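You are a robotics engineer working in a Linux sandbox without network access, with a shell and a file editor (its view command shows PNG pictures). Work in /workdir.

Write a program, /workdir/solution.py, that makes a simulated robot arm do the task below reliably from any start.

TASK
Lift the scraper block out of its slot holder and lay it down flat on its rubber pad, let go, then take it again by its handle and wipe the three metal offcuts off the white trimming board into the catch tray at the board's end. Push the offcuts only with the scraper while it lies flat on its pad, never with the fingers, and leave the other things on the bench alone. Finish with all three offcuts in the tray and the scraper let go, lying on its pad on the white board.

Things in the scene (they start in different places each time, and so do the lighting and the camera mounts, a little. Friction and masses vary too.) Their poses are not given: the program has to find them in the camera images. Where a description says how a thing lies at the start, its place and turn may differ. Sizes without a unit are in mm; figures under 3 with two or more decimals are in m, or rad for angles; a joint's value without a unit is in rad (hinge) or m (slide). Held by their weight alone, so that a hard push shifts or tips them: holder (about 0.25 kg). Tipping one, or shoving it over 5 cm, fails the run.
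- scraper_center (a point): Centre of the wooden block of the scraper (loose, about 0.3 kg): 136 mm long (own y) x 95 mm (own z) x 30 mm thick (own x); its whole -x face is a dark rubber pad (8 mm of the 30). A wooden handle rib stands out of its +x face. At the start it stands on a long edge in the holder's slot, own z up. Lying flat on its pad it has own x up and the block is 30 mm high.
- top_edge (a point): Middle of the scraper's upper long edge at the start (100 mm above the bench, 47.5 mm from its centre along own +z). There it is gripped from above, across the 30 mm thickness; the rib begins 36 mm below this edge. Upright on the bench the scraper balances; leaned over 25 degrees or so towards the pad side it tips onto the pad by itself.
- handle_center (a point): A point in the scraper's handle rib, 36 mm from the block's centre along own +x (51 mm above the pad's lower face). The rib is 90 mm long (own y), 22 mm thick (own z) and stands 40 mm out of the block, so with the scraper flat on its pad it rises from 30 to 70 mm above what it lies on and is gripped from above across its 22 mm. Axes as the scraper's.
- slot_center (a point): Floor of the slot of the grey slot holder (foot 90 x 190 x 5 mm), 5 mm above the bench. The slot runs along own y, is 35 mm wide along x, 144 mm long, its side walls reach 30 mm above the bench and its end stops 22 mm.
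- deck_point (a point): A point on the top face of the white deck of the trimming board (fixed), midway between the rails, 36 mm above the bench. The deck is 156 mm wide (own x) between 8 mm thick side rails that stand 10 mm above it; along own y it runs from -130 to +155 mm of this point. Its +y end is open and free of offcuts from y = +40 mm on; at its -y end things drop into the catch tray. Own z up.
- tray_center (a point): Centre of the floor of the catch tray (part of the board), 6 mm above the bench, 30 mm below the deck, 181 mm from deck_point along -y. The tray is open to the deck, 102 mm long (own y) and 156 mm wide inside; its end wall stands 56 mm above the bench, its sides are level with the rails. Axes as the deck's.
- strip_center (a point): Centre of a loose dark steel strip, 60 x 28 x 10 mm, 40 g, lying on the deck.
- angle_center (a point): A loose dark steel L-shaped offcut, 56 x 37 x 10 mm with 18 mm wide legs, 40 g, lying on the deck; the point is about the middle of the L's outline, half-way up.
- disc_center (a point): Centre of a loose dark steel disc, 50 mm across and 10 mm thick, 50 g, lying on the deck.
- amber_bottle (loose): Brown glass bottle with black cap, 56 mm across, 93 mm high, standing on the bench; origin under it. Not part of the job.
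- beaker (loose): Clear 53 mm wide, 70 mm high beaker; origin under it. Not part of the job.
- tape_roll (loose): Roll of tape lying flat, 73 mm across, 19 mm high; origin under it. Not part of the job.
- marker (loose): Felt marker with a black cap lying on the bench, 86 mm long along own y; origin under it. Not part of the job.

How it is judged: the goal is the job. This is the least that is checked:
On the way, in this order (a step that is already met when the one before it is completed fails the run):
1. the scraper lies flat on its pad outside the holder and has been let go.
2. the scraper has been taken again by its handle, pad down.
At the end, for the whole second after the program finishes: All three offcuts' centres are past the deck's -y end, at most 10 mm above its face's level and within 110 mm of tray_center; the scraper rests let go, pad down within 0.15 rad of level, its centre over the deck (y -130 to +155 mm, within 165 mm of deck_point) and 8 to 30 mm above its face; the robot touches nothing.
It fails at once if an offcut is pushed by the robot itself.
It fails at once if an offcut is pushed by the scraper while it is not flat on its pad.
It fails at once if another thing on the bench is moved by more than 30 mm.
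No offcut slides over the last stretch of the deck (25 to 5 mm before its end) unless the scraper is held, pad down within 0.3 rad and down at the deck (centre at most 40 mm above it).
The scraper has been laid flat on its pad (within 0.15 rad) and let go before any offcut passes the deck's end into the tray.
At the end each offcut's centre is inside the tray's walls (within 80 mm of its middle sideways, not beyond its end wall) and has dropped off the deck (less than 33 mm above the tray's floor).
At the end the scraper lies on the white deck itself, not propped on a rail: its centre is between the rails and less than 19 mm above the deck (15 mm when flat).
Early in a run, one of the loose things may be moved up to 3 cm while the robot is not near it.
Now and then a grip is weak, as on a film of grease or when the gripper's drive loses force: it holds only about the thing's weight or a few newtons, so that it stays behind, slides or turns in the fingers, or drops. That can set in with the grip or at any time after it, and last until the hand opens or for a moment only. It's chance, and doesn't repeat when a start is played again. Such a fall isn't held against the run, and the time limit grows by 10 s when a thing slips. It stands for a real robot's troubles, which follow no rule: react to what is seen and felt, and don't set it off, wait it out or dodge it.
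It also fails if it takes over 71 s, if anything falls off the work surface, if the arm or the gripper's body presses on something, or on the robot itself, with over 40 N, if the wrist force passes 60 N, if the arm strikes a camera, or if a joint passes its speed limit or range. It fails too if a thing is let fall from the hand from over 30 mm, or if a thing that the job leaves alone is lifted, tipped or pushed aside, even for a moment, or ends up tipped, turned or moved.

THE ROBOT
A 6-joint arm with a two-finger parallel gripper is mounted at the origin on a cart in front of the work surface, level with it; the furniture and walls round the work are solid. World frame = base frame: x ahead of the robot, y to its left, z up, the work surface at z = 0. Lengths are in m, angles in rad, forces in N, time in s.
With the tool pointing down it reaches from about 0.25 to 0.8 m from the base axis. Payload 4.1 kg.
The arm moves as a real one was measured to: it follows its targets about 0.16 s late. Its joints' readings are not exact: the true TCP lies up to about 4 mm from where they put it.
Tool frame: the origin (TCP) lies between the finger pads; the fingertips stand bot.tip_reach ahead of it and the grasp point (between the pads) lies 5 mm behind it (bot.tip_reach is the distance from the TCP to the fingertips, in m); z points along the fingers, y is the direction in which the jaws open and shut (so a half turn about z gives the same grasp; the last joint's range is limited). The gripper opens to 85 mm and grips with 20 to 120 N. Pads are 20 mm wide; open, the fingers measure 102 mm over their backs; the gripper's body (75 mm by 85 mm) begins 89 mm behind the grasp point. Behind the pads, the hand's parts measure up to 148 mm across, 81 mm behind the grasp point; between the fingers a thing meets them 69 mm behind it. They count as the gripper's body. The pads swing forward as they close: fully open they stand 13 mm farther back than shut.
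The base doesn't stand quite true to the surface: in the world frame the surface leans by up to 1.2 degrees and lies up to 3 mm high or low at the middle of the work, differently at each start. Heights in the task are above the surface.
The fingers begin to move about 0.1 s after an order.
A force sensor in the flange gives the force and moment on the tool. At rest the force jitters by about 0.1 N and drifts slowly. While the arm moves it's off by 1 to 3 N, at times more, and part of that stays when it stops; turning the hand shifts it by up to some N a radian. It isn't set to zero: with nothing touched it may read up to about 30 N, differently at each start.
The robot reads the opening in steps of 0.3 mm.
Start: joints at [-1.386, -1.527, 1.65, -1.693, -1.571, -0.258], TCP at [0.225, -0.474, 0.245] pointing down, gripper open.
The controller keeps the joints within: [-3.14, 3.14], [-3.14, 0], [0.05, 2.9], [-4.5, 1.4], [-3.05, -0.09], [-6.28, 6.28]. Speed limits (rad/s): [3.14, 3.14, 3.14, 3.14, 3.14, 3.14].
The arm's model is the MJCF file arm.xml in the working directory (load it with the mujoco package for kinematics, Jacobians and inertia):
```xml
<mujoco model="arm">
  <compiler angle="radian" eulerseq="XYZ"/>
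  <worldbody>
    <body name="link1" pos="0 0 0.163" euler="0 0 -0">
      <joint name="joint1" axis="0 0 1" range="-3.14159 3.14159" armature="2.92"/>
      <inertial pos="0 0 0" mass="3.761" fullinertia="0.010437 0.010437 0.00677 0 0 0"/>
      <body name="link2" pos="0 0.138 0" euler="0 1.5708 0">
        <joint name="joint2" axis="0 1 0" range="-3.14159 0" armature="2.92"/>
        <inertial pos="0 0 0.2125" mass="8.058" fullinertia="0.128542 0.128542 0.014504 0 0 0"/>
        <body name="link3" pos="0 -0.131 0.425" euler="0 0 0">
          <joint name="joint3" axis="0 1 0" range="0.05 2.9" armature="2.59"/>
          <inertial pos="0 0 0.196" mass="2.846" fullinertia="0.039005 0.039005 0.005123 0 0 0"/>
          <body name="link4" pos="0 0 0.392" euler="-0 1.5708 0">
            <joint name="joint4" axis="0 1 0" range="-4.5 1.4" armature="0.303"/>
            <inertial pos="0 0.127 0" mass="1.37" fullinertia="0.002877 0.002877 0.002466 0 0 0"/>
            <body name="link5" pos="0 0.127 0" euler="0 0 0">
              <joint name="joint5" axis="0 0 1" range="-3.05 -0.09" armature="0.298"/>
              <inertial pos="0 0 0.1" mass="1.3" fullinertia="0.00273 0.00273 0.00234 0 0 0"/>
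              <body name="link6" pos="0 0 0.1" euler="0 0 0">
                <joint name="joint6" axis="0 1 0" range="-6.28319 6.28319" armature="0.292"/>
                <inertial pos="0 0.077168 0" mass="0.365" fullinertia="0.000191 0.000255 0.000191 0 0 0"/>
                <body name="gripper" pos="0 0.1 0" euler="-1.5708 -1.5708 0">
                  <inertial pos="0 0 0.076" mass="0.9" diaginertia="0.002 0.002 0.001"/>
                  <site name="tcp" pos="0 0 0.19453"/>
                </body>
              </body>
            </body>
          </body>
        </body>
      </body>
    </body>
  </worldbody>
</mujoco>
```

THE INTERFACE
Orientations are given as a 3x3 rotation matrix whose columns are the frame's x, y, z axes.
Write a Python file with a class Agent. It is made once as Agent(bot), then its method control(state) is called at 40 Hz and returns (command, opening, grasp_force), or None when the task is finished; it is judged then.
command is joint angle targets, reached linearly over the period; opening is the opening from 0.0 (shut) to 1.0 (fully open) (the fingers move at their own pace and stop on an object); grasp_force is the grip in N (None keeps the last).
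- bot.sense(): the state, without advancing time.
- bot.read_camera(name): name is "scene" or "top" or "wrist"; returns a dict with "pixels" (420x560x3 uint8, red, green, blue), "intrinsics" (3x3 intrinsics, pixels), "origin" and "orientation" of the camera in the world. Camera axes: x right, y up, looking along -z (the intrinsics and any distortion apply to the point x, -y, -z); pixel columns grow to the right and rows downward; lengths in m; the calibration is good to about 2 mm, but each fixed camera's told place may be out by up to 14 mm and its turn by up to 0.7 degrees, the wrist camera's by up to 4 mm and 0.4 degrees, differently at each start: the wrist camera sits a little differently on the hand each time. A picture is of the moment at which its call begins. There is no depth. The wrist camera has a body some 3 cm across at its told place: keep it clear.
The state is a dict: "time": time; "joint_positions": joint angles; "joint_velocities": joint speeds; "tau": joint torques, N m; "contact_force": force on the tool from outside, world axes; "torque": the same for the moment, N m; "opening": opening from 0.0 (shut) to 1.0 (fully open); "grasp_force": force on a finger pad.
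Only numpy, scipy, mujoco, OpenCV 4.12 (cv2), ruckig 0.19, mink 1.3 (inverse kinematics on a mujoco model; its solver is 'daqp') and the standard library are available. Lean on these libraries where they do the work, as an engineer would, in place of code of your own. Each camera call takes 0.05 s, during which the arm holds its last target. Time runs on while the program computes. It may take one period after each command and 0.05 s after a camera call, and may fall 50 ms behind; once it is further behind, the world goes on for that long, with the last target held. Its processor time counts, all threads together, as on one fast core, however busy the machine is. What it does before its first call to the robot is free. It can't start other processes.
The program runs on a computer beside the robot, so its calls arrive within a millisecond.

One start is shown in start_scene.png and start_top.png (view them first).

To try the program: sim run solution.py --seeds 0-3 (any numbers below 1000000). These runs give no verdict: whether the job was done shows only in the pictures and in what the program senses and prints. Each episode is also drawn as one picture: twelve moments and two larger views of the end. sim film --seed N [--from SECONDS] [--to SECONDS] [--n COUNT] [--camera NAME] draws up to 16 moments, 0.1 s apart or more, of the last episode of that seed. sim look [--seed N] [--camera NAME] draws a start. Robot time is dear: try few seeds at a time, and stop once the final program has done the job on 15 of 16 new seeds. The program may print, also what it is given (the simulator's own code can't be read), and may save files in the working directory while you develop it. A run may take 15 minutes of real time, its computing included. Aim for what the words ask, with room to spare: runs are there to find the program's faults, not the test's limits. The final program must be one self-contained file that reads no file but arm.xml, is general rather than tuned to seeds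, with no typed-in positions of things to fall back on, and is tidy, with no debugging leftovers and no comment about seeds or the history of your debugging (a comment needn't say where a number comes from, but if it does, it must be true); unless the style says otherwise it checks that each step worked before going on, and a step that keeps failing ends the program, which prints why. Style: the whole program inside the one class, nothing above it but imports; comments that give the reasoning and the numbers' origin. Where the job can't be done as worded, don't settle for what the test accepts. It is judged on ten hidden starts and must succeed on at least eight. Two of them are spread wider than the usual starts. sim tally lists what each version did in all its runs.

```bash
cd /workdir; ls -la; sim --help; nproc; python -V
```

View /workdir/start_scene.png

View /workdir/start_top.png

```text
total 728
drwxr-xr-x  3 agent agent   4096 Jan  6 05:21 .
drwxr-xr-x 23 root  root    4096 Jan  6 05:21 ..
-rw-r--r--  1 agent agent   1909 Jan  1  1970 arm.xml
drwxr-xr-x  2 agent agent   4096 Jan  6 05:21 pics
-rw-r--r--  1 agent agent 369739 Jan  1  1970 start_scene.png
-rw-r--r--  1 agent agent 353754 Jan  1  1970 start_top.png
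usage: sim [-h] {run,look,film,tally} ...

positional arguments:
  {run,look,film,tally}

options:
  -h, --help            show this help message and exit
4
Python 3.13.15
```

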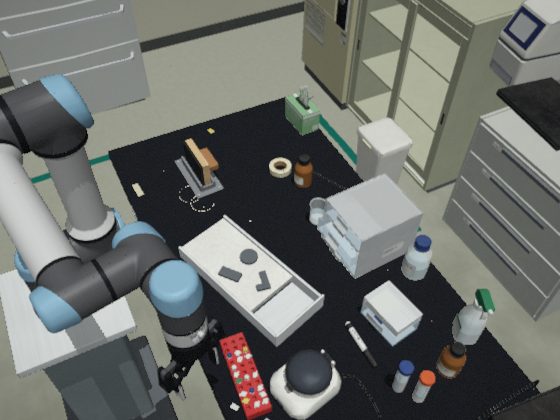

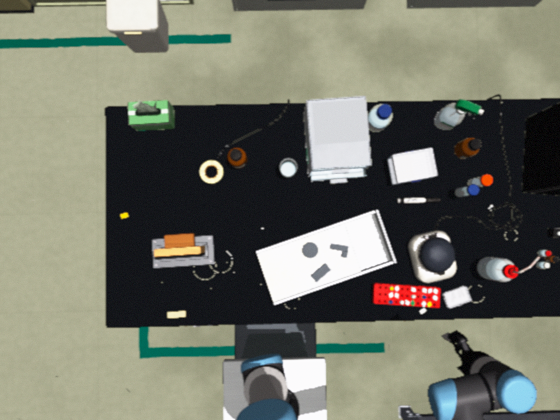

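```bash
cd /workdir; for c in run look film tally; do sim $c --help; done; ls pics; sim tally; for s in 1 2 3 4 5 6; do sim look --seed $s --camera top; done; sim look --seed 1 --camera wrist; sim look --seed 1; ls pics
```

```text
usage: sim run [-h] [--seeds SEEDS] [--film] program

positional arguments:
  program

options:
  -h, --help     show this help message and exit
  --seeds SEEDS
  --film
usage: sim look [-h] [--seed SEED] [--camera CAMERA]

options:
  -h, --help       show this help message and exit
  --seed SEED
  --camera CAMERA
usage: sim film [-h] [--seed SEED] [--from START] [--to STOP] [--n N]
                [--camera CAMERA]

options:
  -h, --help       show this help message and exit
  --seed SEED
  --from START
  --to STOP
  --n N
  --camera CAMERA
usage: sim tally [-h] [program]

positional arguments:
  program

options:
  -h, --help  show this help message and exit
no runs yet
picture: /workdir/pics/look_1.png
picture: /workdir/pics/look_2.png
picture: /workdir/pics/look_3.png
picture: /workdir/pics/look_4.png
picture: /workdir/pics/look_5.png
picture: /workdir/pics/look_6.png
picture: /workdir/pics/look_7.png
picture: /workdir/pics/look_8.png
look_1.png
look_2.png
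look_3.png
look_4.png
look_5.png
look_6.png
look_7.png
look_8.png
```

```bash
cd /workdir; python -c "
import cv2,numpy as np
ims=[cv2.imread(f'pics/look_{i}.png') for i in range(1,9)]
print([i.shape for i in ims])
ims=[cv2.resize(i,(560,420)) for i in ims]
cv2.imwrite('m.png',np.vstack([np.hstack(ims[:3]),np.hstack(ims[3:6]),np.hstack(ims[6:]+[ims[0]*0])]))"
```

View /workdir/m.png

```text
[(420, 560, 3), (420, 560, 3), (420, 560, 3), (420, 560, 3), (420, 560, 3), (420, 560, 3), (420, 560, 3), (420, 560, 3)]
```

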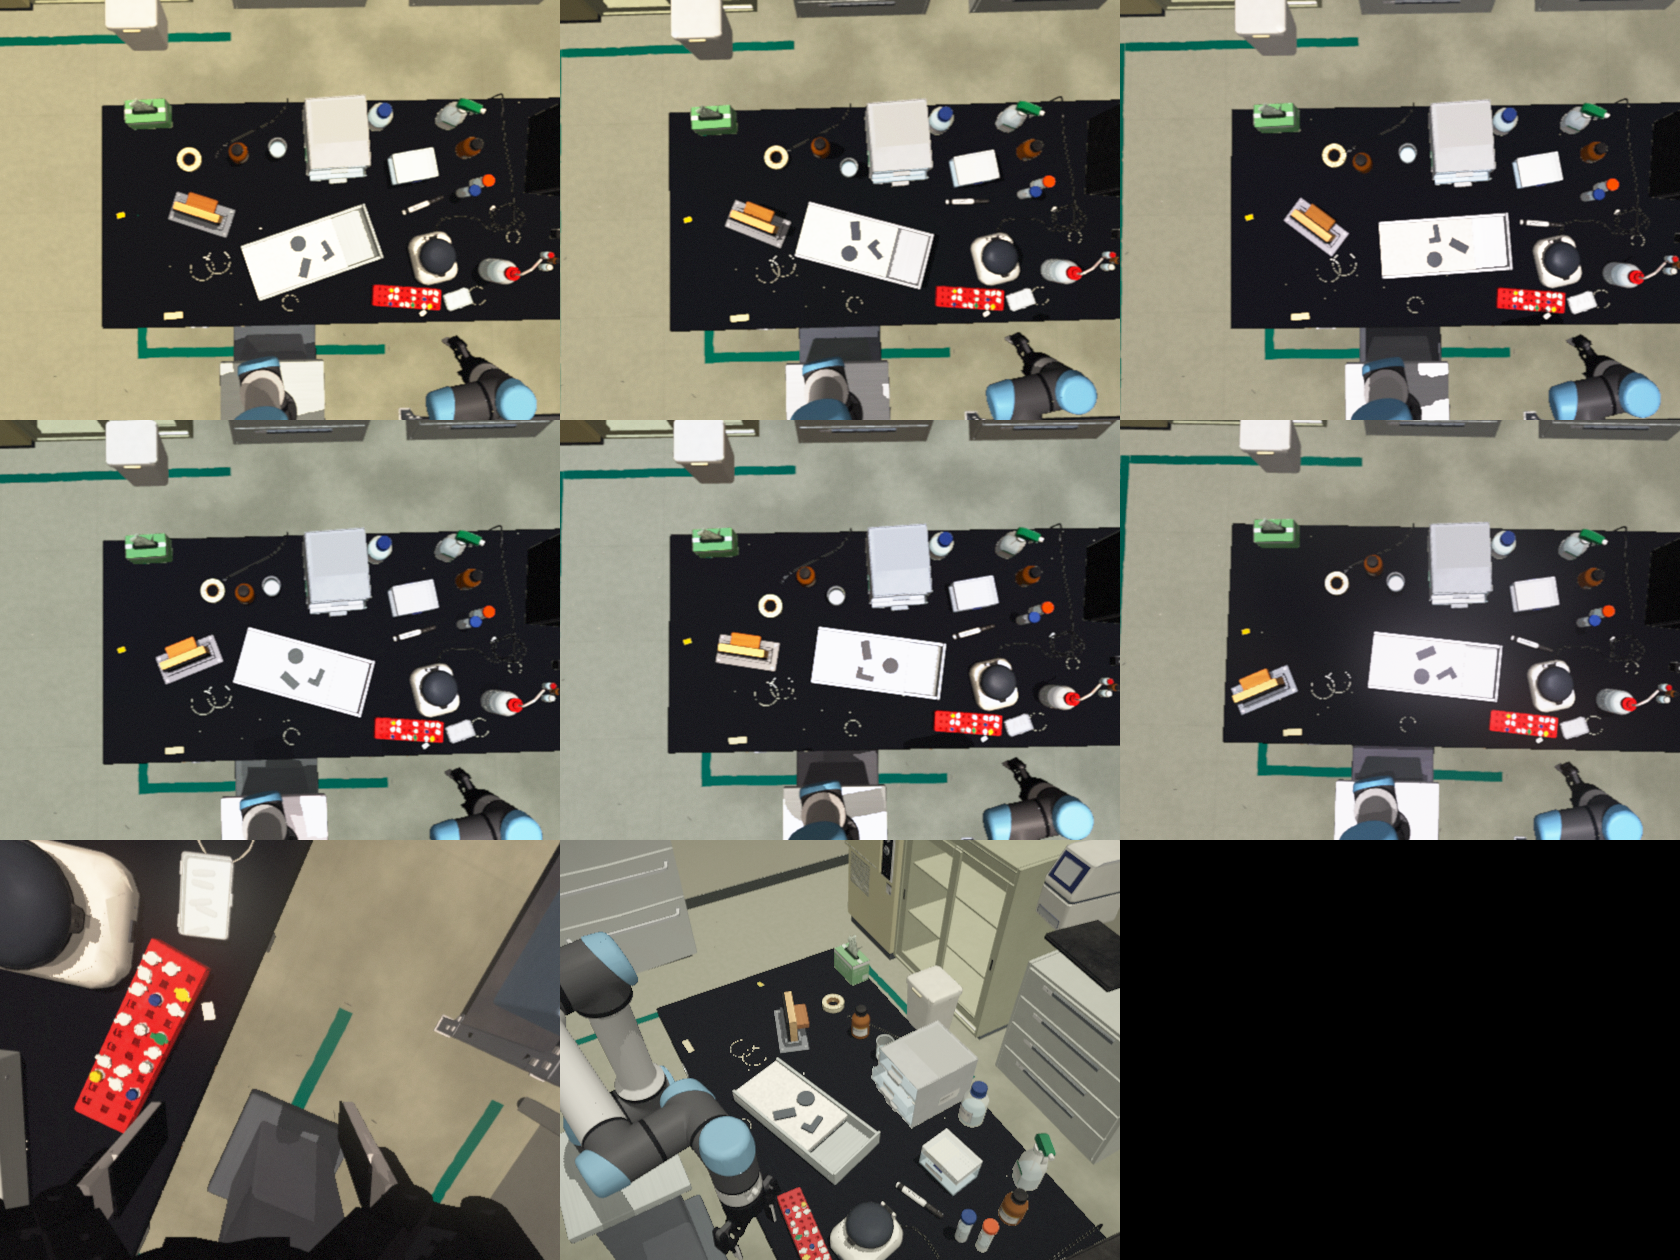

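```bash
cd /workdir; mkdir -p d; cat > probe.py <<'E'
import numpy as np, mujoco, pickle, cv2, time
from scipy.spatial.transform import Rotation as Rot
class Agent:
    def __init__(s,bot):
        s.bot=bot; s.m=mujoco.MjModel.from_xml_path('arm.xml'); s.d=mujoco.MjData(s.m); s.g=s.run(); s.log=[]
    def fk(s,q):
        s.d.qpos[:]=q; mujoco.mj_kinematics(s.m,s.d); mujoco.mj_comPos(s.m,s.d)
        return s.d.site_xpos[0].copy(), s.d.site_xmat[0].reshape(3,3).copy()
    def ik(s,p,R,q):
        q=q.copy(); J=np.zeros((6,6))
        for i in range(100):
            a,B=s.fk(q); e=np.r_[p-a,Rot.from_matrix(R@B.T).as_rotvec()]
            mujoco.mj_jacSite(s.m,s.d,J[:3],J[3:],0); dq=np.linalg.solve(J,e); q+=dq*min(1,.3/(abs(dq).max()+1e-9))
        return q
    def go(s,q,T):
        q0=s.q.copy(); n=int(T*40)
        for i in range(1,n+1):
            u=i/n; s.q=q0+(q-q0)*(10*u**3-15*u**4+6*u**5); yield
        for i in range(16): yield
    def snap(s,names):
        for n in names:
            c=s.bot.read_camera(n); st=s.bot.sense(); c['name']=n; c['st']=st; c['fk']=s.fk(st['joint_positions']); s.out.append(c)
    def run(s):
        s.out=[]; s.q=np.array(s.st['joint_positions']); print(s.st, s.bot.tip_reach, [a for a in dir(s.bot) if a[0]!='_'])
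        s.snap(['top','scene','wrist'])
        for c in s.out: print({k:v for k,v in c.items() if k not in('pixels','st')})
        p,R=c['fk']; print('cam in tool',R.T@(c['origin']-p),R.T@c['orientation'])
        def Rd(a): return Rot.from_euler('z',a).as_matrix()@np.diag([1,-1,-1.])
        a0=np.arctan2(R[1,0],R[0,0]); print(a0)
        for p,a in [((.45,-.1,.28),0),((.45,0,.18),0),((.45,.27,.22),np.pi/2),((.45,.27,.22),0)]:
            a=a+ (np.pi if abs(a0)>np.pi/2 else 0)
            yield from s.go(s.ik(np.array(p),Rd(a),s.q),1.6); print(s.q)
            s.snap(['wrist'])
        s.snap(['top','scene'])
        pickle.dump((s.out,s.log),open('d/probe_%d.pkl'%(time.time()*10%1e6),'wb'))
    def control(s,st):
        s.st=st
        try: next(s.g)
        except StopIteration: return None
        s.log.append((st,s.q.copy()))
        return s.q,1.0,None
E
time sim run probe.py --seeds 1-2; ls d
```

```text
seed 1: ran (9.75 s)
  peaks (forces smoothed over 0.04 s; joint_speed as a share of its limit): {'wrist_N': 1.26, 'joint_speed': 0.57}
  printed:
    {'time': 0.0, 'joint_positions': array([-1.386096, -1.527096,  1.649604, -1.6932  , -1.5708  , -0.258096]), 'joint_velocities': array([-0.00043285,  0.00011281, -0.00030666, -0.00090076,  0.00158364,
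            0.00097991]), 'tau': array([ 3.97958723e-01, -2.50184846e+01, -2.29516625e+01, -2.51501534e+00,
            3.15847738e-02,  4.60798250e-03]), 'contact_force': array([ 0.92345465, -7.09968482, -3.0633304 ]), 'torque': array([0.02450696, 0.00940873, 0.00326674]), 'grasp_force': 0.0, 'opening': 1.001592505854801} 0.014 ['PlanningError', 'read_camera', 'sense', 'tip_reach']
    {'intrinsics': array([[483.13396553,   0.        , 284.00867184],
           [  0.        , 483.13396553, 210.44567015],
           [  0.        ,   0.        ,   1.        ]]), 'origin': array([ 0.56393991, -0.02657479,  1.49860765]), 'orientation': array([[-0.01900881,  0.99946426, -0.02664325],
           [-0.99981866, -0.01897154,  0.00165095],
           [ 0.0011446 ,  0.0266698 ,  0.99964364]]), 'name': 'top', 'fk': (array([ 0.22494112, -0.47435891,  0.24515435]), array([[ 4.28471096e-01, -9.03555488e-01, -2.52348534e-05],
           [-9.03555483e-01, -4.28471096e-01,  9.57294428e-05],
           [-9.73092687e-05, -1.82162091e-05, -9.99999995e-01]]))}
    {'intrinsics': array([[548.90064898,   0.        , 277.71265566],
           [  0.        , 548.90064898, 216.0707031 ],
           [  0.        ,   0.        ,   1.        ]]), 'origin': array([ 0.17138692, -0.94194872,  1.24548913]), 'orientation': array([[ 0.87590229,  0.3696766 , -0.31005547],
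           [-0.48219565,  0.64831051, -0.58922053],
           [-0.01680882,  0.66560701,  0.74611311]]), 'name': 'scene', 'fk': (array([ 0.22494037, -0.47435487,  0.24514848]), array([[ 4.28471096e-01, -9.03555488e-01, -2.74386770e-05],
           [-9.03555482e-01, -4.28471096e-01,  1.07525339e-04],
           [-1.08911790e-04, -2.12791327e-05, -9.99999994e-01]]))}
    {'intrinsics': array([[378.07784428,   0.        , 277.70054528],
           [  0.        , 378.07784428, 218.20661475],
           [  0.        ,   0.        ,   1.        ]]), 'origin': array([ 0.24859991, -0.54667048,  0.41880589]), 'orientation': array([[-9.03482369e-01,  4.14889612e-01,  1.07639294e-01],
           [-4.28624978e-01, -8.74244250e-01, -2.27986009e-01],
           [-4.85993369e-04, -2.52118230e-01,  9.67696317e-01]]), 'name': 'wrist', 'fk': (array([ 0.22493468, -0.47435757,  0.24514848]), array([[ 4.28460253e-01, -9.03560629e-01, -2.74373867e-05],
           [-9.03560623e-01, -4.28460253e-01,  1.07525668e-04],
           [-1.08911790e-04, -2.12791327e-05, -9.99999994e-01]]))}
    cam in tool [ 0.0754598   0.00959654 -0.17366583] [[ 1.82420738e-04  9.67723846e-01  2.52012946e-01]
     [ 9.99999875e-01 -2.93641884e-04  4.03723458e-04]
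     [ 4.64694374e-04  2.52012841e-01 -9.67723779e-01]]
    -1.1280083252309954
    [-0.51361424 -1.69059188  1.71718335 -1.59739334 -1.57079313 -0.51361057]
    [-0.3023648  -1.68017277  1.96707477 -1.85770459 -1.57079282 -0.30236113]
    [ 0.28221754 -1.51848037  1.70550416 -1.75782393 -1.5707953  -1.28857512]
    [ 0.28221704 -1.51848139  1.70550641 -1.75782972 -1.5707928   0.28222072]
seed 2: ran (9.75 s)
  peaks (forces smoothed over 0.04 s; joint_speed as a share of its limit): {'wrist_N': 1.26, 'joint_speed': 0.57}
  printed:
    {'time': 0.0, 'joint_positions': array([-1.386096, -1.527096,  1.649604, -1.6932  , -1.5708  , -0.258096]), 'joint_velocities': array([-0.00025069, -0.000341  ,  0.00070947,  0.00090247,  0.00097928,
           -0.00098464]), 'tau': array([-3.47632525e-01, -2.45715015e+01, -2.30029055e+01, -2.53468755e+00,
           -1.12022207e-02, -3.55639167e-03]), 'contact_force': array([ -0.29867881,  -2.42481082, -10.25498423]), 'torque': array([ 0.07045103, -0.14942997,  0.03484684]), 'grasp_force': 0.0, 'opening': 1.001592505854801} 0.014 ['PlanningError', 'read_camera', 'sense', 'tip_reach']
    {'intrinsics': array([[483.13396553,   0.        , 284.00867184],
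           [  0.        , 483.13396553, 210.44567015],
           [  0.        ,   0.        ,   1.        ]]), 'origin': array([ 0.52701842, -0.06086286,  1.53417723]), 'orientation': array([[-0.03061789,  0.99703632, -0.07057705],
           [-0.99931461, -0.0320046 , -0.01860149],
           [-0.02080515,  0.06995914,  0.99733288]]), 'name': 'top', 'fk': (array([ 0.22493468, -0.47435757,  0.24514848]), array([[ 4.28460253e-01, -9.03560629e-01, -2.74373867e-05],
           [-9.03560623e-01, -4.28460253e-01,  1.07525668e-04],
           [-1.08911790e-04, -2.12791327e-05, -9.99999994e-01]]))}
    {'intrinsics': array([[548.90064898,   0.        , 277.71265566],
           [  0.        , 548.90064898, 216.0707031 ],
           [  0.        ,   0.        ,   1.        ]]), 'origin': array([ 0.11961577, -0.97502007,  1.22728724]), 'orientation': array([[ 0.88054896,  0.35022605, -0.31933562],
           [-0.47394134,  0.64550633, -0.59891668],
           [-0.00362306,  0.67872181,  0.73438653]]), 'name': 'scene', 'fk': (array([ 0.22494112, -0.47435891,  0.24515435]), array([[ 4.28471096e-01, -9.03555488e-01, -2.52348534e-05],
           [-9.03555483e-01, -4.28471096e-01,  9.57294428e-05],
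           [-9.73092687e-05, -1.82162091e-05, -9.99999995e-01]]))}
    {'intrinsics': array([[378.07784428,   0.        , 277.70054528],
           [  0.        , 378.07784428, 218.20661475],
           [  0.        ,   0.        ,   1.        ]]), 'origin': array([ 0.24860324, -0.54666425,  0.41880771]), 'orientation': array([[-9.03482388e-01,  4.14889554e-01,  1.07639366e-01],
           [-4.28624939e-01, -8.74244273e-01, -2.27985991e-01],
           [-4.85907035e-04, -2.52118244e-01,  9.67696313e-01]]), 'name': 'wrist', 'fk': (array([ 0.22493468, -0.47435757,  0.24514848]), array([[ 4.28460253e-01, -9.03560629e-01, -2.74373867e-05],
           [-9.03560623e-01, -4.28460253e-01,  1.07525668e-04],
           [-1.08911790e-04, -2.12791327e-05, -9.99999994e-01]]))}
    cam in tool [ 0.07545559  0.00959086 -0.17366765] [[ 1.82377950e-04  9.67723842e-01  2.52012960e-01]
     [ 9.99999875e-01 -2.93578727e-04  4.03650694e-04]
     [ 4.64608045e-04  2.52012855e-01 -9.67723775e-01]]
    -1.1280083252309954
    [-0.51361424 -1.69059188  1.71718335 -1.59739334 -1.57079313 -0.51361057]
    [-0.3023648  -1.68017277  1.96707477 -1.85770459 -1.57079282 -0.30236113]
    [ 0.28221754 -1.51848037  1.70550416 -1.75782393 -1.5707953  -1.28857512]
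    [ 0.28221704 -1.51848139  1.70550641 -1.75782972 -1.5707928   0.28222072]
seed 1 drawn, picture: /workdir/pics/film_2_1.png
seed 2 drawn, picture: /workdir/pics/film_2_2.png
2 run
probe_129895.pkl
probe_129903.pkl

real	0m13.745s
user	0m0.025s
sys	0m0.004s
```

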